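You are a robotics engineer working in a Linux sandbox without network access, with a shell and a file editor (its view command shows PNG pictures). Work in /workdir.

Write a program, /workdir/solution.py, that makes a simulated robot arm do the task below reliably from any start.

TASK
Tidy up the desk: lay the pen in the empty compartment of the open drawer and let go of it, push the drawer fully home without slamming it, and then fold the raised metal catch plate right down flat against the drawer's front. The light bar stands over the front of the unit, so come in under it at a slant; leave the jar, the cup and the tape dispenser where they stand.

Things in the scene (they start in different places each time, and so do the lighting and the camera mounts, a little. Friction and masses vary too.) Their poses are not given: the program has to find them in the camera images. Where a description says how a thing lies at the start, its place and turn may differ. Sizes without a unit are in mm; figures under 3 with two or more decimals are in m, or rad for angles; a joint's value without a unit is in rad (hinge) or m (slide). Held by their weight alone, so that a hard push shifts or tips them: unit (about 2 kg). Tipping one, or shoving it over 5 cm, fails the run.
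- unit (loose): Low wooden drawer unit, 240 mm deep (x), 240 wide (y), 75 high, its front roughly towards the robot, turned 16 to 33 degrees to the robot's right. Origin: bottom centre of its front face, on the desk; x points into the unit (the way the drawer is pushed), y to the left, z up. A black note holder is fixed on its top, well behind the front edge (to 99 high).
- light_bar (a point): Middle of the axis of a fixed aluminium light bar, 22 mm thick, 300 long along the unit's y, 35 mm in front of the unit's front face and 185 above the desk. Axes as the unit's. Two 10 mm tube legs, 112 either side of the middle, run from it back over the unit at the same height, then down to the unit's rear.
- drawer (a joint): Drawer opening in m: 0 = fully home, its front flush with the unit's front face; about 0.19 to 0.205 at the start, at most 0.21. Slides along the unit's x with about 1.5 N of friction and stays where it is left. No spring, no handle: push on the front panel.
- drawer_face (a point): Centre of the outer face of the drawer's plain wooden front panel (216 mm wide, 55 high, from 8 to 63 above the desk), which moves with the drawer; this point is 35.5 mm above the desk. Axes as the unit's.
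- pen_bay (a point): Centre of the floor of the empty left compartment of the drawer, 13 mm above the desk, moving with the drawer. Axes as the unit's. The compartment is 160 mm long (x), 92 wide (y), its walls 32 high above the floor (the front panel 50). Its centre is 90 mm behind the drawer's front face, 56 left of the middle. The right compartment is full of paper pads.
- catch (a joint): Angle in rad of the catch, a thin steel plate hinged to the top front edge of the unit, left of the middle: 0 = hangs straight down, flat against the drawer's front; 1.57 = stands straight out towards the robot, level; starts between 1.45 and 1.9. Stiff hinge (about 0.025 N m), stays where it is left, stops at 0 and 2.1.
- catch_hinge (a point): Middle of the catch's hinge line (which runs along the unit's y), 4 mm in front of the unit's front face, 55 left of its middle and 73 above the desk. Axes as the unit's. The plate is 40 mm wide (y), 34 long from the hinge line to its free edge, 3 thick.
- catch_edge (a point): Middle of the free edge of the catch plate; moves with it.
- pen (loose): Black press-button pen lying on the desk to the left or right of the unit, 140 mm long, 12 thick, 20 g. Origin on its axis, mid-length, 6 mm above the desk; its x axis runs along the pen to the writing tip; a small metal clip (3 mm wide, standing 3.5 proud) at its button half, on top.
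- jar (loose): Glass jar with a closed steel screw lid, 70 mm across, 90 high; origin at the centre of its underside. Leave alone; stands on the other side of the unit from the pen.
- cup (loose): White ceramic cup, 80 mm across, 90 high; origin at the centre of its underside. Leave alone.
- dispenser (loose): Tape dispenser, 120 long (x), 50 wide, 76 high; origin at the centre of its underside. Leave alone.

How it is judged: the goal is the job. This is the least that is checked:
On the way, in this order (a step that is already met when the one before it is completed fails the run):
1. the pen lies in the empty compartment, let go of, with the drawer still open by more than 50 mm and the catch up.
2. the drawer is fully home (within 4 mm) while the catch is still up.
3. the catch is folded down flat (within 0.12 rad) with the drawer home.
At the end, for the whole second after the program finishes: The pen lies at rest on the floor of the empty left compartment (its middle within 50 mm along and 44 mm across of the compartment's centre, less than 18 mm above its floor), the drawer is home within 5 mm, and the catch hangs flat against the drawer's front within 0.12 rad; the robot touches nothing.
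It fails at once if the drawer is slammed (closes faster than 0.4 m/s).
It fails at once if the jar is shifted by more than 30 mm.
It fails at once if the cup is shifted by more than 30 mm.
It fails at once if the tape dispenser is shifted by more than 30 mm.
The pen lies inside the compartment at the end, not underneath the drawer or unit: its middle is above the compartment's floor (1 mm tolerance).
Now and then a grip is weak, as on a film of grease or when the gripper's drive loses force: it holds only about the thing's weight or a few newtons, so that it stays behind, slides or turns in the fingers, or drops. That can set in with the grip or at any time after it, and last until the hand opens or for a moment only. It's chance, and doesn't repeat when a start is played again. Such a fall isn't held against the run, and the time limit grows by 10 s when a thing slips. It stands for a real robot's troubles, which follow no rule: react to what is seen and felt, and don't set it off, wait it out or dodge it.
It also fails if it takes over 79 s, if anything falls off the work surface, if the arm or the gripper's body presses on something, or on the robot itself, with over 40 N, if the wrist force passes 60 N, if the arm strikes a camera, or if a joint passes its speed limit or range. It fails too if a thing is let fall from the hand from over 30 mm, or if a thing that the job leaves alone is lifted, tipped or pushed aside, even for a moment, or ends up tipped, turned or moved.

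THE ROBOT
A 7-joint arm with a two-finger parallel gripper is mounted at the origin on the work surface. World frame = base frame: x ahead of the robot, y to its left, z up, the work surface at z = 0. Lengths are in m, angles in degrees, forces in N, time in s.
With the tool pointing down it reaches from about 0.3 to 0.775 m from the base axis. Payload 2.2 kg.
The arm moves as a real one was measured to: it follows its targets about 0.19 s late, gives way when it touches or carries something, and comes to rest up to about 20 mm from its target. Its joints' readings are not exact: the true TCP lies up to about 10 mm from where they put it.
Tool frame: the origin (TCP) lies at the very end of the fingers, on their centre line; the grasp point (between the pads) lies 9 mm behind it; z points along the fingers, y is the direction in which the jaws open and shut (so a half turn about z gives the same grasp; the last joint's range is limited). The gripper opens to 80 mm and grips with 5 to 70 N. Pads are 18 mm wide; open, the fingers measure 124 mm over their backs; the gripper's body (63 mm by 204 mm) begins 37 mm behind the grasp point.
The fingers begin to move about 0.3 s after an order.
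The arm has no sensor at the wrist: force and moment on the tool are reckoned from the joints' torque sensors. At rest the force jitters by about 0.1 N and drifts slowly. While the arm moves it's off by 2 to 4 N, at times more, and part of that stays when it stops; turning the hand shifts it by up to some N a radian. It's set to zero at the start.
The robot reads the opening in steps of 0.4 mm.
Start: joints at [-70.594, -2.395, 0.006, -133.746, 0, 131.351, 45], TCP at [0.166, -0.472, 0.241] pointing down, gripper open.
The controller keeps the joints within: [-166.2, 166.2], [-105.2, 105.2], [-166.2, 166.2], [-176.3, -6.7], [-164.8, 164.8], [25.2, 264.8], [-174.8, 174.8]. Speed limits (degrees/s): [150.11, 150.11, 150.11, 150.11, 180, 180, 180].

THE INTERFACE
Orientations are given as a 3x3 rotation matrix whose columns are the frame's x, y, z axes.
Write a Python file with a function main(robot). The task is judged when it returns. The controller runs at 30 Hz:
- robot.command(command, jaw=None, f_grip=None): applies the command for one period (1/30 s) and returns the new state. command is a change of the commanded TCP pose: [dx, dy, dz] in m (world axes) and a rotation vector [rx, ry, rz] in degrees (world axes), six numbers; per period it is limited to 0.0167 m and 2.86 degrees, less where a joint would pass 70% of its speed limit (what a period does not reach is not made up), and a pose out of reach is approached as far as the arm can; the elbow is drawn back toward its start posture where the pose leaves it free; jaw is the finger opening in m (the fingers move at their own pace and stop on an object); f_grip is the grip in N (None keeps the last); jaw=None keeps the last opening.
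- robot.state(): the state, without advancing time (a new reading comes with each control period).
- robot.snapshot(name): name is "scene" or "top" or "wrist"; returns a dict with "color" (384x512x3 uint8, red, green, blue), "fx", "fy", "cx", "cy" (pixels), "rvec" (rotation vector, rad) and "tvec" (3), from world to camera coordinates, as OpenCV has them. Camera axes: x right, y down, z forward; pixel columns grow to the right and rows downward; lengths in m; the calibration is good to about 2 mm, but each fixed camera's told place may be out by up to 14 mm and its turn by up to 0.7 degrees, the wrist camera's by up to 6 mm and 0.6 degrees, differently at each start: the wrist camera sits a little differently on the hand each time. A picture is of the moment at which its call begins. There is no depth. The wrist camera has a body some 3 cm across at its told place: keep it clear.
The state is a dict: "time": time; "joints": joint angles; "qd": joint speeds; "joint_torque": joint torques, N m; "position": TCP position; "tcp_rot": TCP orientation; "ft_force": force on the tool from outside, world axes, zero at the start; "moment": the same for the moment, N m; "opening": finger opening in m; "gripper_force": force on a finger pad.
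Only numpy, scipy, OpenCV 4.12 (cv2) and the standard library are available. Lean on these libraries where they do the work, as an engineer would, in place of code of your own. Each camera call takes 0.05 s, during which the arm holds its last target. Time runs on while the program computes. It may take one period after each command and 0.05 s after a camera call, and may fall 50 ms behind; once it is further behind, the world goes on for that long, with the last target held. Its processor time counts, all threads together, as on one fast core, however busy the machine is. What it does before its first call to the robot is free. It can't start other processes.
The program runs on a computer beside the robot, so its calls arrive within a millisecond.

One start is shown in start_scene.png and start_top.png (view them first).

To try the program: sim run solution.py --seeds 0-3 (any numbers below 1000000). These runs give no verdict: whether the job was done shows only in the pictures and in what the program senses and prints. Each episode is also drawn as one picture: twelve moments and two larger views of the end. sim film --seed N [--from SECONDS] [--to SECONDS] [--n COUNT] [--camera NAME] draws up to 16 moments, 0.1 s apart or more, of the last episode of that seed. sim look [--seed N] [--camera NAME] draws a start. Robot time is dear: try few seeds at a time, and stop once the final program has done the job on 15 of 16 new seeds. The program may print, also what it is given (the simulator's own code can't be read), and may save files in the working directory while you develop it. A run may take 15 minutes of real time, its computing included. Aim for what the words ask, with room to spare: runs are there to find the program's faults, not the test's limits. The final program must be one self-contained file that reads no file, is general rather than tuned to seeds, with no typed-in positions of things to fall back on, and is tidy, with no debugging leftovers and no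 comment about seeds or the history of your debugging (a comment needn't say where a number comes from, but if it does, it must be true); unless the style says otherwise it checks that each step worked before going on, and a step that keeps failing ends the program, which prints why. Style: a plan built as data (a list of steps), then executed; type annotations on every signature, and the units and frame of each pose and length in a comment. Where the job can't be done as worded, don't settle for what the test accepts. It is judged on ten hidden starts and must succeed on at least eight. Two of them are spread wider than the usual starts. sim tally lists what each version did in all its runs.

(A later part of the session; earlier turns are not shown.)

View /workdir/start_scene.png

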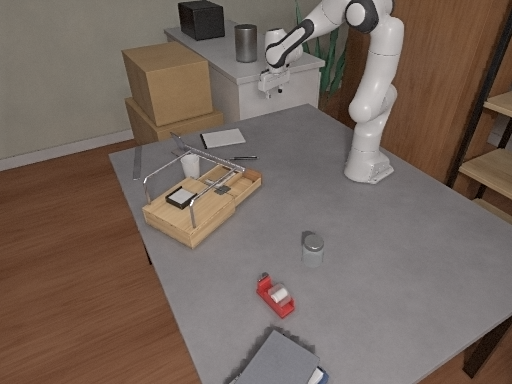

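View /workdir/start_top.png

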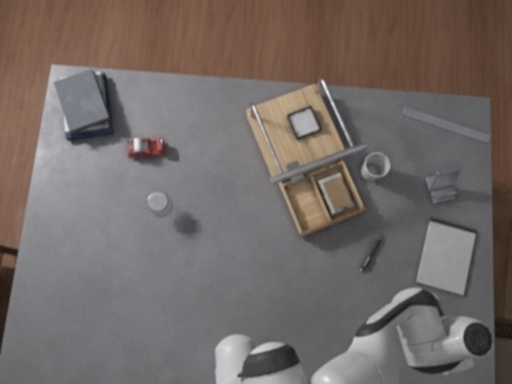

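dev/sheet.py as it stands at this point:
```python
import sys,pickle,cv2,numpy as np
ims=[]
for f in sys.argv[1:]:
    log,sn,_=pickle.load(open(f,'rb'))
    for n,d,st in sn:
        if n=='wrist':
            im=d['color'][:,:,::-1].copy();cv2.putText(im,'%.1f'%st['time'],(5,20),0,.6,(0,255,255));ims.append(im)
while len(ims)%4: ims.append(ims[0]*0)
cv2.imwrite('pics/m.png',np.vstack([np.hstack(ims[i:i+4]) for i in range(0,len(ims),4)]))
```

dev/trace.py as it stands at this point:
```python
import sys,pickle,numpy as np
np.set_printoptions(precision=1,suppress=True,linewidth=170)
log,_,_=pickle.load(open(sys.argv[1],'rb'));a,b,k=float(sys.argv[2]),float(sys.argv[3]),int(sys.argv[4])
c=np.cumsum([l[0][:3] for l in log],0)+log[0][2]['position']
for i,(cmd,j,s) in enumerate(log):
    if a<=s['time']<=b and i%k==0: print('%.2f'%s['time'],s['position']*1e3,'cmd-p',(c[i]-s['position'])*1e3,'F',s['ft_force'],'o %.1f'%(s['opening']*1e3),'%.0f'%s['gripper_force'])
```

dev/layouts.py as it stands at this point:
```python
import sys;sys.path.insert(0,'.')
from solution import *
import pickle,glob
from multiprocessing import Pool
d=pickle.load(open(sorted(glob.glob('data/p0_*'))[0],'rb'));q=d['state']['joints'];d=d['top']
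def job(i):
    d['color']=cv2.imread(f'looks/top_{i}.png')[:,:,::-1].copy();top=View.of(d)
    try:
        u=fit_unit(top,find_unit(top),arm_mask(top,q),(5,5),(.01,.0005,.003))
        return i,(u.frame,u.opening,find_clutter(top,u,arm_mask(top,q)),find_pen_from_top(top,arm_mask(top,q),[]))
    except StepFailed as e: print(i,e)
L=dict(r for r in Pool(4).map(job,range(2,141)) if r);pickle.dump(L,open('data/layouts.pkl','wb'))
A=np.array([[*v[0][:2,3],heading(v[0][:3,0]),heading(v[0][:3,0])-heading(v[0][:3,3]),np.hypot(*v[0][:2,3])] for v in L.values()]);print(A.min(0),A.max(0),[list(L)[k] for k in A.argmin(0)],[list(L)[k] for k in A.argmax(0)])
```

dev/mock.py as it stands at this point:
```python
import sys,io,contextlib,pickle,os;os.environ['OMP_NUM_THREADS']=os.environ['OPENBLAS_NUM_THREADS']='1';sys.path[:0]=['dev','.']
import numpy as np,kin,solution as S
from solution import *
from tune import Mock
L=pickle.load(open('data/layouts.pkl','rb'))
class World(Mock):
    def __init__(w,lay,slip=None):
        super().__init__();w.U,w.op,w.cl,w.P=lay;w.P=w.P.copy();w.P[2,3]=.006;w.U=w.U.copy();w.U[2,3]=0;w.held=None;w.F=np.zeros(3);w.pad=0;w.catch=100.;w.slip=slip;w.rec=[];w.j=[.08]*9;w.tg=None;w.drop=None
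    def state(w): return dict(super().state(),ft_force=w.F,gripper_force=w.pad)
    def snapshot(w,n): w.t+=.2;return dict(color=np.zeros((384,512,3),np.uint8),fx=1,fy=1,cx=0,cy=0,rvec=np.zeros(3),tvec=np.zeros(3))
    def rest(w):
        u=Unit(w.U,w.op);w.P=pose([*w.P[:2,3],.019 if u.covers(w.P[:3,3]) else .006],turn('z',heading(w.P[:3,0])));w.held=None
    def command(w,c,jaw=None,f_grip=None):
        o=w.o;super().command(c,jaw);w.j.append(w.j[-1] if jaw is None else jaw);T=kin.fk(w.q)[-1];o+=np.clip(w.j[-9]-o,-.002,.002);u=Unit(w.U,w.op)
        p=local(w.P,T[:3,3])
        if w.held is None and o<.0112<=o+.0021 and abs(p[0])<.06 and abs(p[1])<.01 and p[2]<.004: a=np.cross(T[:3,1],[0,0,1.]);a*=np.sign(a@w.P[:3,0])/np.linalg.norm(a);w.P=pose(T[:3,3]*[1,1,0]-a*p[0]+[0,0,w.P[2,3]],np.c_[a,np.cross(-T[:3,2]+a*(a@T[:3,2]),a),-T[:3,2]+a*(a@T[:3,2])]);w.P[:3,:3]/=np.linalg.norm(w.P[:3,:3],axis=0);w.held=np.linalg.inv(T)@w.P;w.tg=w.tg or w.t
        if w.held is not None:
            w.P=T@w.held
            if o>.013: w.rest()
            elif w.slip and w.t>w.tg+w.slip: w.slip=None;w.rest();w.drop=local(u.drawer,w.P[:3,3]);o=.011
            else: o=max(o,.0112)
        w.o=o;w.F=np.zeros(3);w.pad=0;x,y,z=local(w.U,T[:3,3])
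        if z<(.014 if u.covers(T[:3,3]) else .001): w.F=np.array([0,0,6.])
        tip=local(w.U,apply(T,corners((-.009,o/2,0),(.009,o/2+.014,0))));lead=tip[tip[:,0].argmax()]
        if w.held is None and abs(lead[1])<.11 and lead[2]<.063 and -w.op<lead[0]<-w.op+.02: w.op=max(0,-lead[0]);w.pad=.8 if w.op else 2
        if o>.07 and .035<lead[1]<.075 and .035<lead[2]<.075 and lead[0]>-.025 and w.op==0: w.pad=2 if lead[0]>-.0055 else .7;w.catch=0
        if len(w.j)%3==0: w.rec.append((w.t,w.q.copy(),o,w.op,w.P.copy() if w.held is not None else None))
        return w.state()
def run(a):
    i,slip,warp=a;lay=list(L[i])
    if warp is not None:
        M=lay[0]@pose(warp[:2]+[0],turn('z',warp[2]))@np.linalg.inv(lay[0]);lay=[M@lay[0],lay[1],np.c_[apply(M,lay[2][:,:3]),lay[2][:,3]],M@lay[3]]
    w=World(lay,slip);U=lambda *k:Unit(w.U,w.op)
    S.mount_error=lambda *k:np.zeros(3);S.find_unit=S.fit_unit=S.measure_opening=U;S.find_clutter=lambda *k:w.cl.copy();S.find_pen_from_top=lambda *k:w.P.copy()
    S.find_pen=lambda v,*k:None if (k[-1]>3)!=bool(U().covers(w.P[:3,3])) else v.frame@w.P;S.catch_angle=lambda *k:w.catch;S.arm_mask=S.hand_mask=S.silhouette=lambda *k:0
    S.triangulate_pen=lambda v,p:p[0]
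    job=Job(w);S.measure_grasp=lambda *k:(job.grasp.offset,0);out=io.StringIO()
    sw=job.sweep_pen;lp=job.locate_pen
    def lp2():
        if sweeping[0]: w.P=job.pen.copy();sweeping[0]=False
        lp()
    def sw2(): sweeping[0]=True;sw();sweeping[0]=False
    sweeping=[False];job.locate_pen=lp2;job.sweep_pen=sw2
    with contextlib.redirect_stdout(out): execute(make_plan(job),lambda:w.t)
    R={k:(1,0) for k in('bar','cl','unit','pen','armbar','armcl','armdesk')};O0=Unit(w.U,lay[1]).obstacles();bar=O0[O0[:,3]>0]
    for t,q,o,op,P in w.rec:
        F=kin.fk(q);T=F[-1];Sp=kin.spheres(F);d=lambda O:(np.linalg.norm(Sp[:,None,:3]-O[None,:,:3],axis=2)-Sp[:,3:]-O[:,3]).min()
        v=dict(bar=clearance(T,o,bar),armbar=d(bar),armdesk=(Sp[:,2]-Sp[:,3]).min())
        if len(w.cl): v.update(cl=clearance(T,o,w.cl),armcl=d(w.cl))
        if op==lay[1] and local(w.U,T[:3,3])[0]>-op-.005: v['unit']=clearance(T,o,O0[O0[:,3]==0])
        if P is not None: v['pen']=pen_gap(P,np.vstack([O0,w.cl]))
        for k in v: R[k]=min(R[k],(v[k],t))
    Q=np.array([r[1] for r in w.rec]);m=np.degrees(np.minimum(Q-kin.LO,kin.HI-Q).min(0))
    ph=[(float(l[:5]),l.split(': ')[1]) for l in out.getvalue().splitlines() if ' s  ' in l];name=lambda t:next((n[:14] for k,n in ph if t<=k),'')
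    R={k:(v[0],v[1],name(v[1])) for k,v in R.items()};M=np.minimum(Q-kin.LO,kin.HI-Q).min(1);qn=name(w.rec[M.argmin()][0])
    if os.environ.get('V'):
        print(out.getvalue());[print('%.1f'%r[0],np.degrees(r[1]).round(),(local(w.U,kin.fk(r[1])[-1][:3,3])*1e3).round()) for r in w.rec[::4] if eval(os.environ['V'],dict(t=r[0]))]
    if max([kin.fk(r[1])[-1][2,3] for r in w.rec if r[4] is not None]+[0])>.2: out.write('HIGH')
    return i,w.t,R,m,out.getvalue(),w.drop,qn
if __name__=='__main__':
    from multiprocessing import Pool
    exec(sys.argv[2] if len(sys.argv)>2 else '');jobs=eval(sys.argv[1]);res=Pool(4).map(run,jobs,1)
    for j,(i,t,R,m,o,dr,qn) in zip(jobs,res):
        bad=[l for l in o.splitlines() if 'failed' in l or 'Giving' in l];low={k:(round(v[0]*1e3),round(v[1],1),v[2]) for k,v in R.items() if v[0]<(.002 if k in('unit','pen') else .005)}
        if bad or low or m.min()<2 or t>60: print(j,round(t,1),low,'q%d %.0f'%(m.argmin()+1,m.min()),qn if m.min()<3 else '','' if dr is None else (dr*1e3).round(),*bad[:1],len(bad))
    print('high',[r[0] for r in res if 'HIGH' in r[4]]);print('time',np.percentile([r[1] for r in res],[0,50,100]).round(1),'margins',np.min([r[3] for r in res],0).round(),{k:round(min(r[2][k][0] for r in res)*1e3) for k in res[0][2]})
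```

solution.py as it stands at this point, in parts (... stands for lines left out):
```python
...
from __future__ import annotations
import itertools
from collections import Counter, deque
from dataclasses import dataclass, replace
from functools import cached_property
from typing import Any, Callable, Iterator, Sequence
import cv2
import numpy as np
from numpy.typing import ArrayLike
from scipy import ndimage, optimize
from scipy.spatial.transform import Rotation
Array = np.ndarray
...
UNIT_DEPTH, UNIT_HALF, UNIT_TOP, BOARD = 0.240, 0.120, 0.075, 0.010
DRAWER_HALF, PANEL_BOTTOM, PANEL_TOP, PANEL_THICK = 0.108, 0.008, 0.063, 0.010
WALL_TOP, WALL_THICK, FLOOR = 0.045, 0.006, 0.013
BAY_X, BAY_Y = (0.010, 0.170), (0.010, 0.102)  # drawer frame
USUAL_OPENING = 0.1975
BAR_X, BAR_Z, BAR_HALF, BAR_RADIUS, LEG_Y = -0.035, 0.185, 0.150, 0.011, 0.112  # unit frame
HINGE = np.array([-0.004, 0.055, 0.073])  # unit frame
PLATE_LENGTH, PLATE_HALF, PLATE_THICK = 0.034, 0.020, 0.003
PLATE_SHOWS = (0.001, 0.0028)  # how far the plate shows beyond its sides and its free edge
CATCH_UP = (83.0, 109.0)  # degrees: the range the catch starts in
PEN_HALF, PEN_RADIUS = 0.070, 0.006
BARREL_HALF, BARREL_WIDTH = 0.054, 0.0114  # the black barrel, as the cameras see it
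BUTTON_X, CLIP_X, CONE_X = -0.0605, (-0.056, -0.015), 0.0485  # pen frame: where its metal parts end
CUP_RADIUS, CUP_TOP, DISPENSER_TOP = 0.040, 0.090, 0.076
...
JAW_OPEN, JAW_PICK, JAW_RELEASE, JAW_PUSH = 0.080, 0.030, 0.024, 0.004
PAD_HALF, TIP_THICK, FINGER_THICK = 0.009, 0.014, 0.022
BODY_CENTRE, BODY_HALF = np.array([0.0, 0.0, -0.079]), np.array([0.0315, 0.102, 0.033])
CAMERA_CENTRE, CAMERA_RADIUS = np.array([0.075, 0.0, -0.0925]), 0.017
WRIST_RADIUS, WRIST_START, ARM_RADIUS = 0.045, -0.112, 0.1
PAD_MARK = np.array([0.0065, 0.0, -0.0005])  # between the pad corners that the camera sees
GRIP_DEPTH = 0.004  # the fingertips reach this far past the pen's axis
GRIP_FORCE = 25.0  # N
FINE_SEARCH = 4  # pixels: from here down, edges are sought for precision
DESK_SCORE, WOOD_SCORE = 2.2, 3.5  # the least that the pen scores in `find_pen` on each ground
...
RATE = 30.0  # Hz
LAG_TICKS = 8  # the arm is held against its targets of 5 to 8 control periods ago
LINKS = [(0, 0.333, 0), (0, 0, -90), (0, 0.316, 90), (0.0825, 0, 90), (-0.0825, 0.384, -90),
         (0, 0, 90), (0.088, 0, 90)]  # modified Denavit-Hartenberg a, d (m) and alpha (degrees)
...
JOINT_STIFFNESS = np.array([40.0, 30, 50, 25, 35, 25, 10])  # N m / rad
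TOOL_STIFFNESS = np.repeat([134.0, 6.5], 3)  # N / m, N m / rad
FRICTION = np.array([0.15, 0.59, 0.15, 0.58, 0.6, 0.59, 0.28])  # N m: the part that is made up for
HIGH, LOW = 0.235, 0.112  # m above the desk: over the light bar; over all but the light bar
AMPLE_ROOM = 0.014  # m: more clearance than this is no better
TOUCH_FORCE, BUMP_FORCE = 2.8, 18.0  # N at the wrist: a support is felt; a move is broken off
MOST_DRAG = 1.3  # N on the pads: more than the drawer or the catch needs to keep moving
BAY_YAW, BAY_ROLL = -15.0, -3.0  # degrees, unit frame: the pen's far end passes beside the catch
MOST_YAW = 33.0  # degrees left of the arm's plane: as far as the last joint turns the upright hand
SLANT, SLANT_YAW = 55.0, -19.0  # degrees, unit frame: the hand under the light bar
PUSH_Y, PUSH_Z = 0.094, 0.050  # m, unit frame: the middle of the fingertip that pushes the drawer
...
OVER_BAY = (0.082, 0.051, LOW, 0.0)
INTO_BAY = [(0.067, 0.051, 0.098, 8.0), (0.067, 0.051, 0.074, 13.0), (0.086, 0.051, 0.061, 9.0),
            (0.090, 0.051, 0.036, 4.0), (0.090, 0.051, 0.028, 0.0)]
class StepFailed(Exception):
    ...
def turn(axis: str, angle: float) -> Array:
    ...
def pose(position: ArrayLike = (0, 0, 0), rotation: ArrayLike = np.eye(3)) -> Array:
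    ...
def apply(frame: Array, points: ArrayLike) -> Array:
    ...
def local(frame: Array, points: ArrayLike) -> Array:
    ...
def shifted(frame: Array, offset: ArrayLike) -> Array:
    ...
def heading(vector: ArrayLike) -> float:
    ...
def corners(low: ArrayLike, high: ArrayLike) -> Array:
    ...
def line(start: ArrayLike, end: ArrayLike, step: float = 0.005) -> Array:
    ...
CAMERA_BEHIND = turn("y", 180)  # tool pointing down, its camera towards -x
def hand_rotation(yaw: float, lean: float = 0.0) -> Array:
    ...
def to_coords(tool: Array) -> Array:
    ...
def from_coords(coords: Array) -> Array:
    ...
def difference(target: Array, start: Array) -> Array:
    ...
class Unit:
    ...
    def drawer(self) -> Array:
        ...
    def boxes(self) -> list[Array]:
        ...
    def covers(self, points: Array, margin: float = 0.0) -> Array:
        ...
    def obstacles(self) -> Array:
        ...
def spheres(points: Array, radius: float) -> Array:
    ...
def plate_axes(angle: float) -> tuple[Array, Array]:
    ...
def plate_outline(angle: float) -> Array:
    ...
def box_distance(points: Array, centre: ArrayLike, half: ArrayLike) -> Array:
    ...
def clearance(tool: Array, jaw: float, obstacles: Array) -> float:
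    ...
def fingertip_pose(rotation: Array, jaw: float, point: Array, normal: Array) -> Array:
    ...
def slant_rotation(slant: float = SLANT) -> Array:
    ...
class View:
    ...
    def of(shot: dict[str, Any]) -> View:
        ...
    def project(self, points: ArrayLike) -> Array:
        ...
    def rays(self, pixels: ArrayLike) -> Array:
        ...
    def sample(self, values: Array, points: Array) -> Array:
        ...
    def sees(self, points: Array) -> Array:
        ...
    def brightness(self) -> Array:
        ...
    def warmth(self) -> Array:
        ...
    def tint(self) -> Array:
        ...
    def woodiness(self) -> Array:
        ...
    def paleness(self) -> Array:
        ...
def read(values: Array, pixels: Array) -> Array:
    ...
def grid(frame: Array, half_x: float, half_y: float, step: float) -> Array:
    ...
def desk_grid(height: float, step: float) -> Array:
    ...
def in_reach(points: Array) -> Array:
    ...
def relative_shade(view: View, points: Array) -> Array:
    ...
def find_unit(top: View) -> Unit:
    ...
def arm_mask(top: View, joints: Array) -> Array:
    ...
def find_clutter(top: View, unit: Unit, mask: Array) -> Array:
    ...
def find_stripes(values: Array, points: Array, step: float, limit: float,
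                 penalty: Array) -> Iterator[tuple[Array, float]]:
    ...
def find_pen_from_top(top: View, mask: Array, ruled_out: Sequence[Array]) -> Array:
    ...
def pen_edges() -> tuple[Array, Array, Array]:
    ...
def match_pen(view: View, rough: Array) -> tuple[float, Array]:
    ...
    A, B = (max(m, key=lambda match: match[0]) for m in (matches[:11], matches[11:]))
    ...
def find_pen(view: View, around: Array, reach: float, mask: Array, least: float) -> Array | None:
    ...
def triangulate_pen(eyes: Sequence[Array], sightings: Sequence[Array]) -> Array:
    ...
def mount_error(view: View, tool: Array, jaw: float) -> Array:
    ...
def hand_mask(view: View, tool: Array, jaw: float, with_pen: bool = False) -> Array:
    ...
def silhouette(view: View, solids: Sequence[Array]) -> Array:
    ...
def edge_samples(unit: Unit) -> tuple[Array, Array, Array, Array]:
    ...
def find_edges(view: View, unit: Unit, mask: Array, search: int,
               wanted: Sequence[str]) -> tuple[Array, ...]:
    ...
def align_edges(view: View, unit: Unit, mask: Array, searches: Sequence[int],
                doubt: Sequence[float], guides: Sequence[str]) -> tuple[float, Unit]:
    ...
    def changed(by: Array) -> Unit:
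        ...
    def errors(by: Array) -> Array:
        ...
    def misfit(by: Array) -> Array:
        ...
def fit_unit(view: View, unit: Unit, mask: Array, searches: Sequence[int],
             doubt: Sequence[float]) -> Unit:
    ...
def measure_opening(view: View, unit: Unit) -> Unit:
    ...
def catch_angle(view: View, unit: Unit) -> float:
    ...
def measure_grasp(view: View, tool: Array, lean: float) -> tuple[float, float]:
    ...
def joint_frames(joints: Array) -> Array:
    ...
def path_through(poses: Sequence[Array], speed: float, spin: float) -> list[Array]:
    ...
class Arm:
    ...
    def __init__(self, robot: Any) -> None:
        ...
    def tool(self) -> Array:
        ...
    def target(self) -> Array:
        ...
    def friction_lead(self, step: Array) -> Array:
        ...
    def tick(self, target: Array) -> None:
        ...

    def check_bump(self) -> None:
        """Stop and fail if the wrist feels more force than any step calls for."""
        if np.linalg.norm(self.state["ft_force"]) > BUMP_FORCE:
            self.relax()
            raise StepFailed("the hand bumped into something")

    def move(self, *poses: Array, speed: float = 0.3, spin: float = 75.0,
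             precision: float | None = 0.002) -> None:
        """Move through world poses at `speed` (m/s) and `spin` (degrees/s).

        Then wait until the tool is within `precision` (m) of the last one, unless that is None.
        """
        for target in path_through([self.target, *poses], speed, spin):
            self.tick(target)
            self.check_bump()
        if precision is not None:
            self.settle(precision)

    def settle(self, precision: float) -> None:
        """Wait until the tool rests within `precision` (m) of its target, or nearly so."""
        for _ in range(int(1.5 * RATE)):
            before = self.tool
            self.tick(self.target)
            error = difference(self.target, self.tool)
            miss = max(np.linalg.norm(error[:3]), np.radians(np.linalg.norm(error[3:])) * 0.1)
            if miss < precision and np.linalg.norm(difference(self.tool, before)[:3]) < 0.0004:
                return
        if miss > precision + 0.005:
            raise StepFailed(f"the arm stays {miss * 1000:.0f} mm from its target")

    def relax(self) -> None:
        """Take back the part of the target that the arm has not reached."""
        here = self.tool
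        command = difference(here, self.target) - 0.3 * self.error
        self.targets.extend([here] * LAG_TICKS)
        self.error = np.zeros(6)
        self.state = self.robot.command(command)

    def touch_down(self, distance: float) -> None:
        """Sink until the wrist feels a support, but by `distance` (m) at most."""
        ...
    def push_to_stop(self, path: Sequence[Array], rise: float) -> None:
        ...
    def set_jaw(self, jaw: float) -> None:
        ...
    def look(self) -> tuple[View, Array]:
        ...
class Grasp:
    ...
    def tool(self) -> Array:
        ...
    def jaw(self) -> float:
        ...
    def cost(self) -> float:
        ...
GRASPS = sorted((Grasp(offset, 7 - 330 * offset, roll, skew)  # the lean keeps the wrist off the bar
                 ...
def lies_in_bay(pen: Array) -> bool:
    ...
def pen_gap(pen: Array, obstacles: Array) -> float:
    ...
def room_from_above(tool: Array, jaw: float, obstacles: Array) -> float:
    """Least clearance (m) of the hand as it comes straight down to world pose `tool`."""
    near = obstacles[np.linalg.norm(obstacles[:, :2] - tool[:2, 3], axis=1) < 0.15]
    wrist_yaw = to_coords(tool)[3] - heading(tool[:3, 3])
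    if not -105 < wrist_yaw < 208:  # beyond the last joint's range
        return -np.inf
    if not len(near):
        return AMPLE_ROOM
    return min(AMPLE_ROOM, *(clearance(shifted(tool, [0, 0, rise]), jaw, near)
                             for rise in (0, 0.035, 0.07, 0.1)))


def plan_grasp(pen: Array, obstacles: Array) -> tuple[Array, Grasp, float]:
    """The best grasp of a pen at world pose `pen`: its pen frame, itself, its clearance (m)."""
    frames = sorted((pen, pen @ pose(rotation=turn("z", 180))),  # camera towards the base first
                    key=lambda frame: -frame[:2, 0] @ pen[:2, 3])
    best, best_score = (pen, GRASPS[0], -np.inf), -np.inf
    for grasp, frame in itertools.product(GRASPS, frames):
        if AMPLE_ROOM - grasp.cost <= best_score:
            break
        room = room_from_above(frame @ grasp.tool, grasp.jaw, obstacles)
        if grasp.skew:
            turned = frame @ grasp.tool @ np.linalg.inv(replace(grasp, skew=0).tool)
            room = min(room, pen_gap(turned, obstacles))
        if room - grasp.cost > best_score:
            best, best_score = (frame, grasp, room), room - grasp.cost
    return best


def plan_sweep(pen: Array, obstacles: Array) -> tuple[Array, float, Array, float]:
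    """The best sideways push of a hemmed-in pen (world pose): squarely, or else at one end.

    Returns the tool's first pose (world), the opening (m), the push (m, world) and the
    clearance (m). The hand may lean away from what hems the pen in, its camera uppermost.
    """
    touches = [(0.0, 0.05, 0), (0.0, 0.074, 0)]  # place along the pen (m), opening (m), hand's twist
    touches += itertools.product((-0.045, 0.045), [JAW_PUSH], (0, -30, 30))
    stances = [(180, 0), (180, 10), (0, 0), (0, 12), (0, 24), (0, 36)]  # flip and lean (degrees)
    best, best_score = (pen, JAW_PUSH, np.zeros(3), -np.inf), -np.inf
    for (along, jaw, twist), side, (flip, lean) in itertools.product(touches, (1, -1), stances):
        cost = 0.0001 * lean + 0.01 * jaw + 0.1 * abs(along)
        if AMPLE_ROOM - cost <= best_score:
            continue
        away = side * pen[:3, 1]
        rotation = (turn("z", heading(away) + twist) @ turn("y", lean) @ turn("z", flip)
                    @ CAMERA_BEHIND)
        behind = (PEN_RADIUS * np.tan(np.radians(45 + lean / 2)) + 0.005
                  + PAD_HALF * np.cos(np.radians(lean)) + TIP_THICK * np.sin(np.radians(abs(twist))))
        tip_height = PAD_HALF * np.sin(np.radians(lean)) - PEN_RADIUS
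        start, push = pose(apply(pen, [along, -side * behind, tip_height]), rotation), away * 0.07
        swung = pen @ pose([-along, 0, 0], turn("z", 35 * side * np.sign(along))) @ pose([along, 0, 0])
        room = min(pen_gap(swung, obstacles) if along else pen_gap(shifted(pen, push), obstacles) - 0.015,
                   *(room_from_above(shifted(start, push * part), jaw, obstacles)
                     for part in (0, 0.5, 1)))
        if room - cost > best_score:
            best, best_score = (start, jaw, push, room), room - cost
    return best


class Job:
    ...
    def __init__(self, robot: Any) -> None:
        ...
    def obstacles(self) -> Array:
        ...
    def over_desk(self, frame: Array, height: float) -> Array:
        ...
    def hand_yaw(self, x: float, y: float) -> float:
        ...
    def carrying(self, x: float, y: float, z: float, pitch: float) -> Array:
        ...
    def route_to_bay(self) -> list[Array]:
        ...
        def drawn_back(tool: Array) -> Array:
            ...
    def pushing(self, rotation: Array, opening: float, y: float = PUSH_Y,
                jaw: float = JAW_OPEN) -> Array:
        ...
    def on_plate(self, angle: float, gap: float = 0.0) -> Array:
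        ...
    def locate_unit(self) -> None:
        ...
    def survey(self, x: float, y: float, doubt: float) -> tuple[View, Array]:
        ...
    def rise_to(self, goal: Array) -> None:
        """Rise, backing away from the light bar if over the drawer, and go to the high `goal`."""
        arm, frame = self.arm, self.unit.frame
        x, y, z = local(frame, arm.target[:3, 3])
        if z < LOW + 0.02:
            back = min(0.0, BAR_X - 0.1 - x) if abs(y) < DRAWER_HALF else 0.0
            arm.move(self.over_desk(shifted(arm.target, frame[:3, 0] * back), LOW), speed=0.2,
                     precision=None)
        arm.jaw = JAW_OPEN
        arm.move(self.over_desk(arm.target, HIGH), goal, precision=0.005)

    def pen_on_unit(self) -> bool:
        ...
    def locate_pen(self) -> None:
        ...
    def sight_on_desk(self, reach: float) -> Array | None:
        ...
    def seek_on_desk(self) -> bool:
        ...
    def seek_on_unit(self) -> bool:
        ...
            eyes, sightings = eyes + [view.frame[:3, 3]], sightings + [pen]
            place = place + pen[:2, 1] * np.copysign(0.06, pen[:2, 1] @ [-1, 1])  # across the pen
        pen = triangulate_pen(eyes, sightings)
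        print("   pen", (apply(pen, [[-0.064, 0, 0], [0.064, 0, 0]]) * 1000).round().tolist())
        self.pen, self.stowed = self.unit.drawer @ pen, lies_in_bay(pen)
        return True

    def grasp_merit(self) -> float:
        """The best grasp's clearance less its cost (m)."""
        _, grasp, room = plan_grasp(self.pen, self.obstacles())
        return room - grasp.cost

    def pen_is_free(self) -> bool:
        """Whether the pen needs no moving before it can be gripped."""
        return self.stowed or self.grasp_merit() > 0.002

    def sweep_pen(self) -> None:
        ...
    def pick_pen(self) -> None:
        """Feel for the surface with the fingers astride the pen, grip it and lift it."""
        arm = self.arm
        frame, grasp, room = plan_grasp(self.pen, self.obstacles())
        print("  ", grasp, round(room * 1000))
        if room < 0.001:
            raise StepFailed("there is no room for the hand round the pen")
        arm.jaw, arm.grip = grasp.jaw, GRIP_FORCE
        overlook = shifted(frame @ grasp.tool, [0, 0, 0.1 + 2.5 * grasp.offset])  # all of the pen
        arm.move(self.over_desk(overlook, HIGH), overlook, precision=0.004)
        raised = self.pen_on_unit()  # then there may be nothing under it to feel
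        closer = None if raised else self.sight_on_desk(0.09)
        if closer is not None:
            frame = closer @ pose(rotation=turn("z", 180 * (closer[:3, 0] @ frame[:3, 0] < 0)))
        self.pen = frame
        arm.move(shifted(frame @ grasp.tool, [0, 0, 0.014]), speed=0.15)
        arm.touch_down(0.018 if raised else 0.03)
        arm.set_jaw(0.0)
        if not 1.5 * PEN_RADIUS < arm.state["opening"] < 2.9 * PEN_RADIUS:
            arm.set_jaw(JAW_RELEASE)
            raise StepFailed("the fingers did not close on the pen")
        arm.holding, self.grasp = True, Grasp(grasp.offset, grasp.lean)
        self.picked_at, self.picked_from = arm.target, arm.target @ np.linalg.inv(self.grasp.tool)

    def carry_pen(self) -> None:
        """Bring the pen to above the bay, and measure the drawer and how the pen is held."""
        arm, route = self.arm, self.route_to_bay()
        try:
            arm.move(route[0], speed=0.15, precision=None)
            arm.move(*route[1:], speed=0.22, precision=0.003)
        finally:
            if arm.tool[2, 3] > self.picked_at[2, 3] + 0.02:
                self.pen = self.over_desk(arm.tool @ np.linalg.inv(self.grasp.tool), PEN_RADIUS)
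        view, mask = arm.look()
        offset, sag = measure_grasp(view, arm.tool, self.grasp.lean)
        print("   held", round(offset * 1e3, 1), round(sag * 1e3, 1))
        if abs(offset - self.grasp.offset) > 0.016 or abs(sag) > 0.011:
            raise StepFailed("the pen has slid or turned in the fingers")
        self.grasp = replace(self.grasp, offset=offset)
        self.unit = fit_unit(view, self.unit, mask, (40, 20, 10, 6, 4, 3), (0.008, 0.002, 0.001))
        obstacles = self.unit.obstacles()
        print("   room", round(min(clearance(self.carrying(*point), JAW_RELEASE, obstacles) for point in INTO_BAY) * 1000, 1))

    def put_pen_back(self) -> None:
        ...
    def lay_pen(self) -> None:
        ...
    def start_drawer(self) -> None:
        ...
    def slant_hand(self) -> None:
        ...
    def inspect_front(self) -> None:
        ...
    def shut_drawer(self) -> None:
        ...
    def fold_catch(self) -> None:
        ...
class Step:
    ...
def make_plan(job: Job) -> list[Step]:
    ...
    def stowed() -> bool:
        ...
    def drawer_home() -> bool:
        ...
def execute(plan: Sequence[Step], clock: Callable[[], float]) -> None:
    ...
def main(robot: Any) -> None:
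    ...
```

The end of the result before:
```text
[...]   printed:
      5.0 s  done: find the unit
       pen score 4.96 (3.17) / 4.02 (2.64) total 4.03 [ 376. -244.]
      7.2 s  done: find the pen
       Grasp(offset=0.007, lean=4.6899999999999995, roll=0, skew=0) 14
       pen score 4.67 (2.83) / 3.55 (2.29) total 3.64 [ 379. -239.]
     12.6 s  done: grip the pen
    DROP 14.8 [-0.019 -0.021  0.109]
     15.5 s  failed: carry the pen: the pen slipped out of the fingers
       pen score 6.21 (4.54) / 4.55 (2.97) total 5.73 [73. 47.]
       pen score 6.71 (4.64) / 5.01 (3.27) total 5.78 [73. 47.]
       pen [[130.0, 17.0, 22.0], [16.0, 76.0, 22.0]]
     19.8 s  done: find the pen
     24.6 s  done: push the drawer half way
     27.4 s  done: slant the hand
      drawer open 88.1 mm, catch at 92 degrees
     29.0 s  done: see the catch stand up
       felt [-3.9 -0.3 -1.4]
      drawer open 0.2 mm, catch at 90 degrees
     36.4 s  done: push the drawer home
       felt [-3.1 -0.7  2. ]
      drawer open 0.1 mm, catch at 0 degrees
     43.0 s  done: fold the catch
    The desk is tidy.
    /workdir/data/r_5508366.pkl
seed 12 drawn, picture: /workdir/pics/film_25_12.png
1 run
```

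```bash
cd /workdir && ls data; mv data/r_5004580.pkl data/done/d10.pkl; mv data/r_4797549.pkl data/done/d11.pkl; mv data/r_5508366.pkl data/done/d12.pkl; python3 dev/sheet.py data/done/d10.pkl; python3 dev/trace.py data/done/d10.pkl 36.5 40.5 8; python3 dev/trace.py data/done/d10.pkl 45 56 20
```

View /workdir/pics/m.png

```text
done
layouts.pkl
layouts0.pkl
model.npz
p0_1799214335953241550.pkl
p0_1799214336588388324.pkl
p1_49506095.pkl
p1_49520300.pkl
r_4797549.pkl
r_5004580.pkl
r_5508366.pkl
36.65 [515.5 -28.5  73.5] cmd-p [ 0.   1.6 10.5] F [-1.7 -1.9  0.7] o 30.0 0
36.92 [517.5 -27.9  76.9] cmd-p [-6.9 -0.3  5.7] F [-0.7 -2.2  1.9] o 30.0 0
37.18 [517.1 -28.4  76.7] cmd-p [-8.9 -1.   4.6] F [-1.1 -1.8  1.9] o 30.0 0
37.45 [515.4 -28.5  75.7] cmd-p [-7.2  0.2  1.6] F [-0.8 -0.7  1.2] o 30.0 0
37.72 [512.7 -29.3  72.7] cmd-p [-1.   2.2 -7. ] F [-1.1 -0.6  0. ] o 30.0 0
37.98 [511.7 -28.8  66.2] cmd-p [ 4.9  2.7 -4.7] F [-1.1  0.1 -0.2] o 30.0 0
38.25 [513.  -27.7  62.1] cmd-p [ 7.3  1.2 -5.4] F [-1.4 -1.4  0.3] o 30.0 0
38.52 [514.7 -27.5  57.8] cmd-p [ 4.6 -0.7 -3.4] F [-1.8 -0.8 -0.3] o 30.0 0
38.78 [514.3 -28.3  55.9] cmd-p [ 2.6 -1.3  0.5] F [-0.6 -2.3 -0.5] o 30.0 0
39.05 [514.2 -28.7  55.9] cmd-p [ 0.3 -0.3  3.2] F [-0.6 -1.4 -0.2] o 23.8 0
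39.32 [514.4 -27.2  55.9] cmd-p [-2.4 -2.4  5.9] F [-1.7 -1.4  0.2] o 11.2 50
39.58 [515.  -28.   57.9] cmd-p [-7.2 -1.4 29. ] F [-1.7 -0.8 -1. ] o 11.2 53
39.85 [515.6 -28.8  85.1] cmd-p [-8.8 -0.9 41. ] F [-0.5 -1.7 -1.7] o 11.2 52
40.12 [517.3 -28.7 124.8] cmd-p [-12.2  -0.8   6.7] F [ 1.3 -2.1  0.9] o 11.2 52
40.38 [514.  -29.3 129.6] cmd-p [-2.7 -0.6 35.9] F [ 0.1 -1.7 -1.4] o 11.2 52
45.18 [543.9  20.6 112.4] cmd-p [-8.5  1.9  9.4] F [ 2.1  1.8 -1.3] o 11.2 52
45.90 [506.    8.  124.4] cmd-p [-21.3  -1.3  56.5] F [ 0.1  0.2 -3.6] o 11.2 52
46.57 [492.3   6.6 251.1] cmd-p [ 7.7 -0.5 -6.7] F [ 0.9  0.6 -0.7] o 11.2 52
47.23 [501.8  -2.8 243.5] cmd-p [ 5.4 -1.8  2.7] F [ 1.3 -0.1  0.5] o 11.2 52
47.90 [506.4 -13.  243.5] cmd-p [ 5.2 -1.6  2.1] F [0.8 0.2 0.2] o 11.2 52
48.57 [510.7 -22.5 243.4] cmd-p [ 4.7 -0.6  2.2] F [-0.2 -2.6 -0.5] o 11.2 52
49.23 [514.6 -28.8 217.1] cmd-p [  0.8   2.7 -47.3] F [-1.7 -3.   1.9] o 11.2 52
49.90 [515.1 -27.  115.7] cmd-p [-1.9  0.9 13.4] F [-0.6  0.3 -0.7] o 11.2 52
50.57 [514.2 -26.8 121.5] cmd-p [-4.6 -2.3  2.6] F [-0.4  0.2  0.2] o 11.9 11
51.23 [512.2 -29.8  92.3] cmd-p [  3.4   2.7 -17.4] F [-1.5 -2.  -0.1] o 11.9 10
51.90 [515.5 -27.9  59.2] cmd-p [ 2.1 -0.3 -1. ] F [-1.6 -1.2  2.6] o 11.9 10
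52.57 [514.7 -29.   58.8] cmd-p [-7.4  0.5 19.4] F [-0.7 -2.7  0.8] o 30.0 0
53.23 [516.7 -28.4 131.6] cmd-p [-10.3  -0.8  13. ] F [-0.2 -0.3  1.3] o 30.0 0
53.90 [519.9 -29.  254.3] cmd-p [-9.  -1.5 -8.9] F [-0.7 -1.6  1.4] o 79.1 0
54.57 [529.7 -29.3 238.7] cmd-p [-1.7 -2.   9.4] F [ 0.4 -2.3  0.8] o 80.1 0
55.23 [542.5 -30.3 241.4] cmd-p [-3.1 -2.   4.6] F [ 1.  -1.4  0.2] o 80.1 0
55.90 [554.8 -31.3 242.1] cmd-p [-1.9 -2.   4.1] F [ 1.  -0.   1.4] o 80.1 0
```

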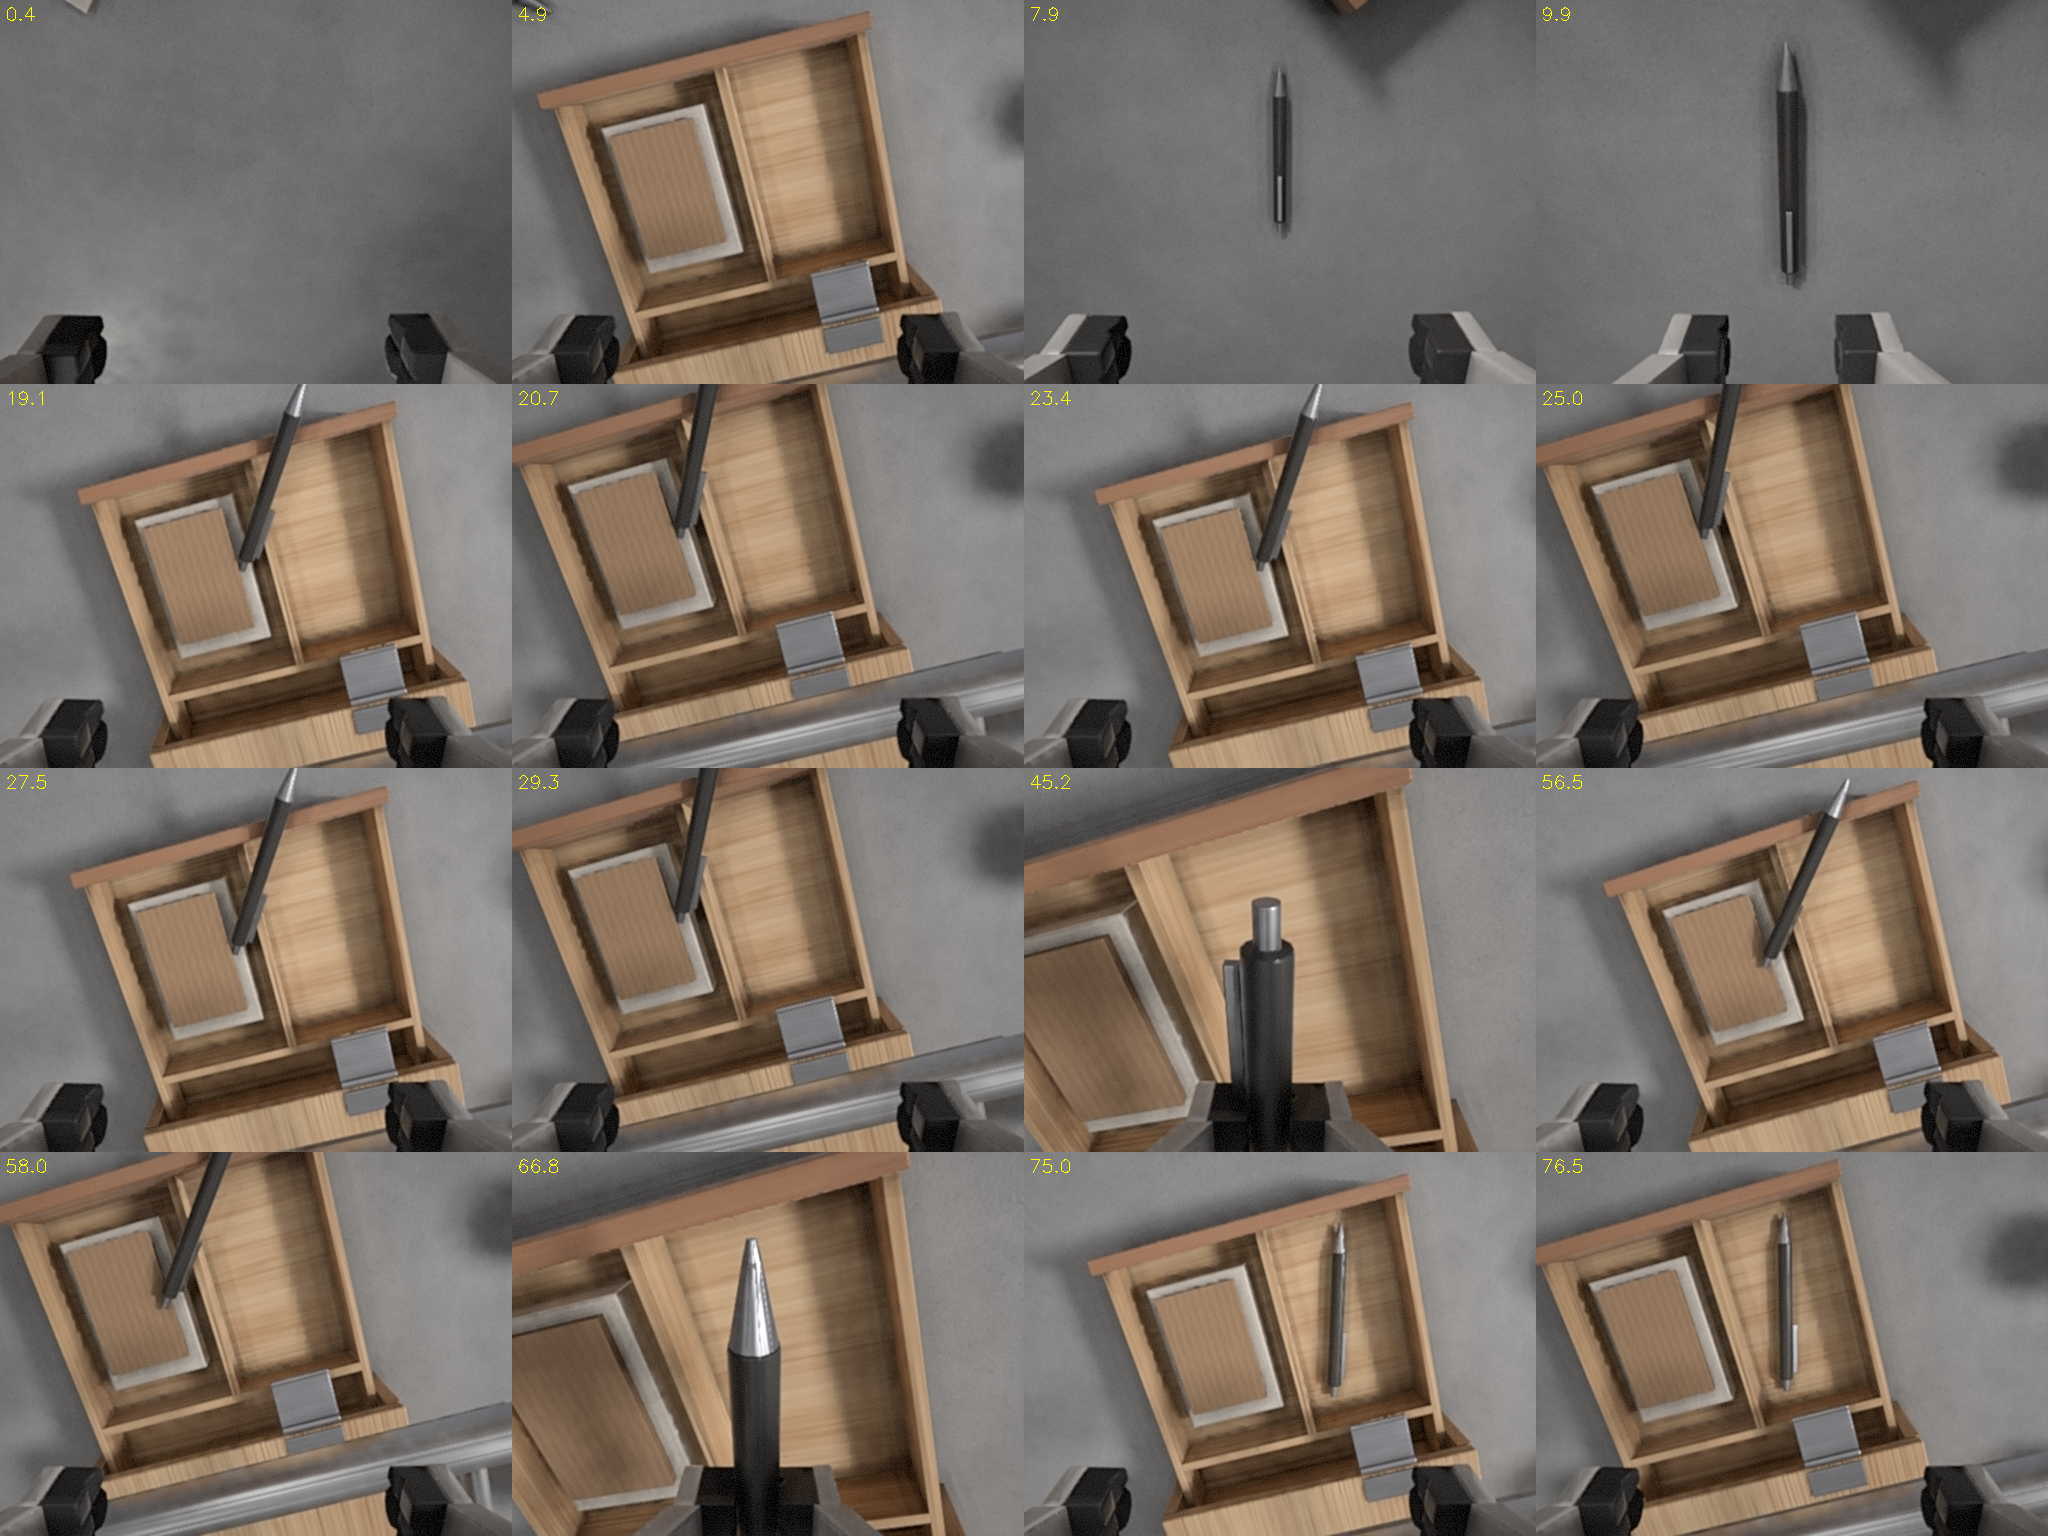

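```bash
cd /workdir && python3 - <<'E'
s=open('solution.py').read()
def rep(a,b,n=1):
    global s
    assert s.count(a)==n,(s.count(a),a)
    s=s.replace(a,b)
def between(a,b,new):
    global s
    i=s.index(a);j=s.index(b,i);s=s[:i]+new+s[j:]
rep('''    if not -105 < wrist_yaw < 208:  # beyond the last joint's range
''','''    if not (-105 < wrist_yaw < 208 and in_reach(tool[:3, 3])):  # the last joint's range, the arm's
''')
between("    best, best_score = (pen, GRASPS[0], -np.inf), -np.inf","def plan_sweep",'''    best, best_score = (pen, GRASPS[0], -np.inf), -np.inf
    for grasp, (frame, turning) in itertools.product(GRASPS, zip(frames, (0.0, 0.002))):
        cost = grasp.cost + turning
        if AMPLE_ROOM - cost <= best_score:
            continue
        room = room_from_above(frame @ grasp.tool, grasp.jaw, obstacles)
        if grasp.skew:
            turned = frame @ grasp.tool @ np.linalg.inv(replace(grasp, skew=0).tool)
            room = min(room, pen_gap(turned, obstacles))
        if room - cost > best_score:
            best, best_score = (frame, grasp, room), room - cost
    return best


''')
rep('''        return self.stowed or self.grasp_merit() > 0.002
''','''        return self.pen_is_raised() or self.grasp_merit() > 0.002
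''')
rep('''    def grasp_merit(self)''','''    def pen_is_raised(self) -> bool:
        """Whether the pen was last seen in or on the unit rather than on the desk."""
        return bool(self.pen[2, 3] - self.unit.frame[2, 3] > PEN_RADIUS + 0.002)

    def grasp_merit(self)''')
rep('''        if room < 0.001:
''','''        raised = self.pen_is_raised()  # then the tips may touch what it rests on, or feel nothing
        if room < (-0.004 if raised else -0.002):
''')
rep('''        raised = self.pen_on_unit()  # then there may be nothing under it to feel
''','')
rep("return self.pen_is_raised() or","return self.stowed or self.pen_is_raised() or")
rep("or abs(sag) > 0.011:","or not -0.02 < sag < 0.012:")
open('solution.py','w').write(s)
s=open('dev/mock.py').read()
s=s.replace("    if warp is not None:","    if isinstance(warp,float): lay[3]=shifted(lay[3],lay[3][:3,3]*[1,1,0]*(warp/np.hypot(*lay[3][:2,3])-1));lay[2]=lay[2][np.linalg.norm(lay[2][:,:2]-lay[3][:2,3],axis=1)>.15]\n    elif warp is not None:")
open('dev/mock.py','w').write(s)
E
python3 dev/layouts.py; python3 - <<'E'
import pickle,numpy as np
L=pickle.load(open('/workdir/data/layouts.pkl','rb'));r=np.array([np.hypot(*v[3][:2,3]) for v in L.values()]);print('pen r',np.percentile(r,[0,5,95,100]).round(3))
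E
python3 dev/mock.py "[(i,None,r) for i in (2,7,9,33,42,80,97,104) for r in (.77,)]+[(i,None,.3) for i in (2,9,68,90,103)]+[(i,None,w) for i in (75,60,44,82,62,4,58,26) for w in ([-.03,-.04,5],[.03,.04,-5])]" 2>&1 | sed 's/np.float64//g' | cut -c1-230
```

```text
[ 0.54038841 -0.13475211  9.87365781  1.70600649  0.55101277] [ 0.69853397  0.16791701 34.15620145 42.93312917  0.70587759] [75, 129, 58, 4, 75] [82, 62, 44, 44, 82]
pen r [0.37  0.435 0.676 0.725]
(104, None, 0.77) 52.7 {} q7 1 carry the pen  0
(9, None, 0.3) 22.7 {} q4 -0 grip the pen    9.7 s  failed: grip the pen: the arm stays 20 mm from its target 5
(68, None, 0.3) 54.3 {} q4 2 carry the pen  0
(90, None, 0.3) 22.6 {} q4 -0 grip the pen    9.6 s  failed: grip the pen: the arm stays 19 mm from its target 5
(75, None, [-0.03, -0.04, 5]) 54.0 {'armbar': (4, 35.1, 'push the drawe')} q7 2 carry the pen  0
(60, None, [-0.03, -0.04, 5]) 50.6 {'unit': (-3, 23.8, 'see the pen li'), 'pen': (0, 21.8, 'lay the pen in'), 'armbar': (-2, 31.7, 'push the drawe')} q7 2 carry the pen  0
(44, None, [-0.03, -0.04, 5]) 51.0 {'unit': (-2, 23.4, 'lay the pen in'), 'pen': (2, 21.8, 'lay the pen in'), 'armbar': (2, 31.7, 'push the drawe')} q7 2 carry the pen  0
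(4, None, [0.03, 0.04, -5]) 45.5 {} q7 1 fold the catch  0
(26, None, [-0.03, -0.04, 5]) 50.4 {'unit': (0, 23.1, 'lay the pen in'), 'armbar': (2, 31.5, 'push the drawe')} q7 1 carry the pen  0
high [2, 68, 103, 75, 60, 60, 44, 26]
time [22.6 48.6 55.9] margins [ 96.  31. 112.  -0.  71.  12.   1.] {'bar': 10, 'cl': 17, 'unit': -3, 'pen': 0, 'armbar': -2, 'armcl': 22, 'armdesk': 43}
```

```bash
cd /workdir && python3 - <<'E'
s=open('solution.py').read()
def rep(a,b,n=1):
    global s
    assert s.count(a)==n,(s.count(a),a)
    s=s.replace(a,b)
def between(a,b,new):
    global s
    i=s.index(a);j=s.index(b,i);s=s[:i]+new+s[j:]
between("    def move(self, *poses","    def relax(",'''    def move(self, *poses: Array, speed: float = 0.3, spin: float = 75.0,
             precision: float | None = 0.002) -> None:
        """Move through world poses at `speed` (m/s) and `spin` (degrees/s).

        Then see that the tool rests within about `precision` (m) of the last, unless that is None.
        """
        for target in path_through([self.target, *poses], speed, spin):
            self.tick(target)
            self.check_bump()
        if precision is not None and (miss := self.settle(precision)) > precision + 0.005:
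            raise StepFailed(f"the arm stays {miss * 1000:.0f} mm from its target")

    def move_to_look(self, *poses: Array) -> None:
        """Move through world poses to a viewpoint, which may lie a little out of reach."""
        self.move(*poses, precision=None)
        self.settle(0.005)

    def settle(self, precision: float) -> float:
        """Wait a while for the tool to rest within `precision` (m); return how far off it is."""
        for _ in range(int(1.5 * RATE)):
            before = self.tool
            self.tick(self.target)
            error = difference(self.target, self.tool)
            miss = max(np.linalg.norm(error[:3]), np.radians(np.linalg.norm(error[3:])) * 0.1)
            if miss < precision and np.linalg.norm(difference(self.tool, before)[:3]) < 0.0004:
                break
        return miss

''')
rep("arm.move(self.over_desk(arm.target, HIGH), goal, precision=0.005)","arm.move_to_look(self.over_desk(arm.target, HIGH), goal)")
rep("arm.move(self.over_desk(overlook, HIGH), overlook, precision=0.004)","arm.move_to_look(self.over_desk(overlook, HIGH), overlook)")
open('solution.py','w').write(s)
E
python3 dev/mock.py "[(i,None,r) for i in (2,9,68,90,103) for r in (.3,.33)]" 2>&1 | sed 's/np.float64//g' | cut -c1-200; sed -n 1,125p solution.py
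```

```bash
cd /workdir && sed -n '/^class View/,/^def joint_frames/p' solution.py | sed -n 1,330p
```

```bash
cd /workdir && sed -n '/^def edge_samples/,/^def joint_frames/p' solution.py
```

```bash
cd /workdir && sed -n '/^class Grasp/,$p' solution.py
```

```text
(9, None, 0.3) 49.9 {} q4 -0 grip the pen  0
(68, None, 0.3) 54.3 {} q4 2 carry the pen  0
(90, None, 0.3) 50.3 {} q4 -0 grip the pen  0
high [2, 9, 68, 90, 103]
time [47.3 50.1 54.3] margins [ 95.  54. 117.  -0.  51.  21.   3.] {'bar': 10, 'cl': 41, 'unit': 7, 'pen': 3, 'armbar': 11, 'armcl': 39, 'armdesk': 51}
"""Lay the pen in the drawer, push the drawer home and fold the catch down.

Lengths are in m, angles in degrees, forces in N and times in s. A pose is a 4x4 matrix.
Frames:
  world   the robot's base frame, as the joint readings give it;
  unit    bottom centre of the unit's front face, x into the unit, y left, z up;
  drawer  the unit frame slid out with the drawer, so that x = 0 on the drawer's face;
  pen     middle of the pen, x along it, z upward;
  tool    TCP, z along the fingers, y along the jaws, x towards the wrist camera.

The top camera gives a rough layout; the wrist camera measures each thing before it is touched.
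At the drawer the wrist camera is kept on the robot's side of the hand, away from the light bar.
"""
from __future__ import annotations

import itertools
from collections import Counter, deque
from dataclasses import dataclass, replace
from functools import cached_property
from typing import Any, Callable, Iterator, Sequence

import cv2
import numpy as np
from numpy.typing import ArrayLike
from scipy import ndimage, optimize
from scipy.spatial.transform import Rotation

Array = np.ndarray
cv2.setNumThreads(1)

# Sizes of the things (m).
UNIT_DEPTH, UNIT_HALF, UNIT_TOP, BOARD = 0.240, 0.120, 0.075, 0.010
DRAWER_HALF, PANEL_BOTTOM, PANEL_TOP, PANEL_THICK = 0.108, 0.008, 0.063, 0.010
WALL_TOP, WALL_THICK, FLOOR = 0.045, 0.006, 0.013
BAY_X, BAY_Y = (0.010, 0.170), (0.010, 0.102)  # drawer frame
USUAL_OPENING = 0.1975
BAR_X, BAR_Z, BAR_HALF, BAR_RADIUS, LEG_Y = -0.035, 0.185, 0.150, 0.011, 0.112  # unit frame
HINGE = np.array([-0.004, 0.055, 0.073])  # unit frame
PLATE_LENGTH, PLATE_HALF, PLATE_THICK = 0.034, 0.020, 0.003
PLATE_SHOWS = (0.001, 0.0028)  # how far the plate shows beyond its sides and its free edge
CATCH_UP = (83.0, 109.0)  # degrees: the range the catch starts in
PEN_HALF, PEN_RADIUS = 0.070, 0.006
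BARREL_HALF, BARREL_WIDTH = 0.054, 0.0114  # the black barrel, as the cameras see it
BUTTON_X, CLIP_X, CONE_X = -0.0605, (-0.056, -0.015), 0.0485  # pen frame: where its metal parts end
CUP_RADIUS, CUP_TOP, DISPENSER_TOP = 0.040, 0.090, 0.076

# The hand (m, tool frame).
JAW_OPEN, JAW_PICK, JAW_RELEASE, JAW_PUSH = 0.080, 0.030, 0.024, 0.004
PAD_HALF, TIP_THICK, FINGER_THICK = 0.009, 0.014, 0.022
BODY_CENTRE, BODY_HALF = np.array([0.0, 0.0, -0.079]), np.array([0.0315, 0.102, 0.033])
CAMERA_CENTRE, CAMERA_RADIUS = np.array([0.075, 0.0, -0.0925]), 0.017
WRIST_RADIUS, WRIST_START, ARM_RADIUS = 0.045, -0.112, 0.1
PAD_MARK = np.array([0.0065, 0.0, -0.0005])  # between the pad corners that the camera sees
GRIP_DEPTH = 0.004  # the fingertips reach this far past the pen's axis
GRIP_FORCE = 25.0  # N
FINE_SEARCH = 4  # pixels: from here down, edges are sought for precision
DESK_SCORE, WOOD_SCORE = 2.2, 3.5  # the least that the pen scores in `find_pen` on each ground

# Motion.
RATE = 30.0  # Hz
LAG_TICKS = 8  # the arm is held against its targets of 5 to 8 control periods ago
LINKS = [(0, 0.333, 0), (0, 0, -90), (0, 0.316, 90), (0.0825, 0, 90), (-0.0825, 0.384, -90),
         (0, 0, 90), (0.088, 0, 90)]  # modified Denavit-Hartenberg a, d (m) and alpha (degrees)
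# The arm as a spring with dry friction in its joints. Only the ratios of these figures matter.
JOINT_STIFFNESS = np.array([40.0, 30, 50, 25, 35, 25, 10])  # N m / rad
TOOL_STIFFNESS = np.repeat([134.0, 6.5], 3)  # N / m, N m / rad
FRICTION = np.array([0.15, 0.59, 0.15, 0.58, 0.6, 0.59, 0.28])  # N m: the part that is made up for
HIGH, LOW = 0.235, 0.112  # m above the desk: over the light bar; over all but the light bar
AMPLE_ROOM = 0.014  # m: more clearance than this is no better
TOUCH_FORCE, BUMP_FORCE = 2.8, 18.0  # N at the wrist: a support is felt; a move is broken off
MOST_DRAG = 1.3  # N on the pads: more than the drawer or the catch needs to keep moving
BAY_YAW, BAY_ROLL = -15.0, -3.0  # degrees, unit frame: the pen's far end passes beside the catch
MOST_YAW = 33.0  # degrees left of the arm's plane: as far as the last joint turns the upright hand
SLANT, SLANT_YAW = 55.0, -19.0  # degrees, unit frame: the hand under the light bar
PUSH_Y, PUSH_Z = 0.094, 0.050  # m, unit frame: the middle of the fingertip that pushes the drawer
# The pen's middle (m, drawer frame) and its pitch (degrees, far end down) on its way in: the far
# end dips under the catch before the near end passes the front panel.
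OVER_BAY = (0.082, 0.051, LOW, 0.0)
INTO_BAY = [(0.067, 0.051, 0.098, 8.0), (0.067, 0.051, 0.074, 13.0), (0.086, 0.051, 0.061, 9.0),
            (0.090, 0.051, 0.036, 4.0), (0.090, 0.051, 0.028, 0.0)]


class StepFailed(Exception):
    """A step did not work; the message says why."""


# ---------------------------------------------------------------------------------- geometry

def turn(axis: str, angle: float) -> Array:
    """Rotation matrix for `angle` degrees about the x, y or z axis."""
    return cv2.Rodrigues(np.eye(3)["xyz".index(axis)] * np.radians(angle))[0]


def pose(position: ArrayLike = (0, 0, 0), rotation: ArrayLike = np.eye(3)) -> Array:
    """Pose from a position (m) and a rotation matrix, both in the same frame."""
    result = np.eye(4)
    result[:3, :3], result[:3, 3] = rotation, position
    return result


def apply(frame: Array, points: ArrayLike) -> Array:
    """Points (m) given in `frame`, expressed in the frame that `frame` is given in."""
    return np.asarray(points, float) @ frame[:3, :3].T + frame[:3, 3]


def local(frame: Array, points: ArrayLike) -> Array:
    """The inverse of `apply`."""
    return (np.asarray(points, float) - frame[:3, 3]) @ frame[:3, :3]


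def shifted(frame: Array, offset: ArrayLike) -> Array:
    """`frame` moved by `offset` (m, in the frame that it is given in)."""
    return pose(frame[:3, 3] + offset, frame[:3, :3])


def heading(vector: ArrayLike) -> float:
    """Direction of a vector about the z axis (degrees)."""
    return float(np.degrees(np.arctan2(vector[1], vector[0])))


def corners(low: ArrayLike, high: ArrayLike) -> Array:
    """The eight corners of a box (m)."""
    return np.array(list(itertools.product(*zip(low, high))))
```

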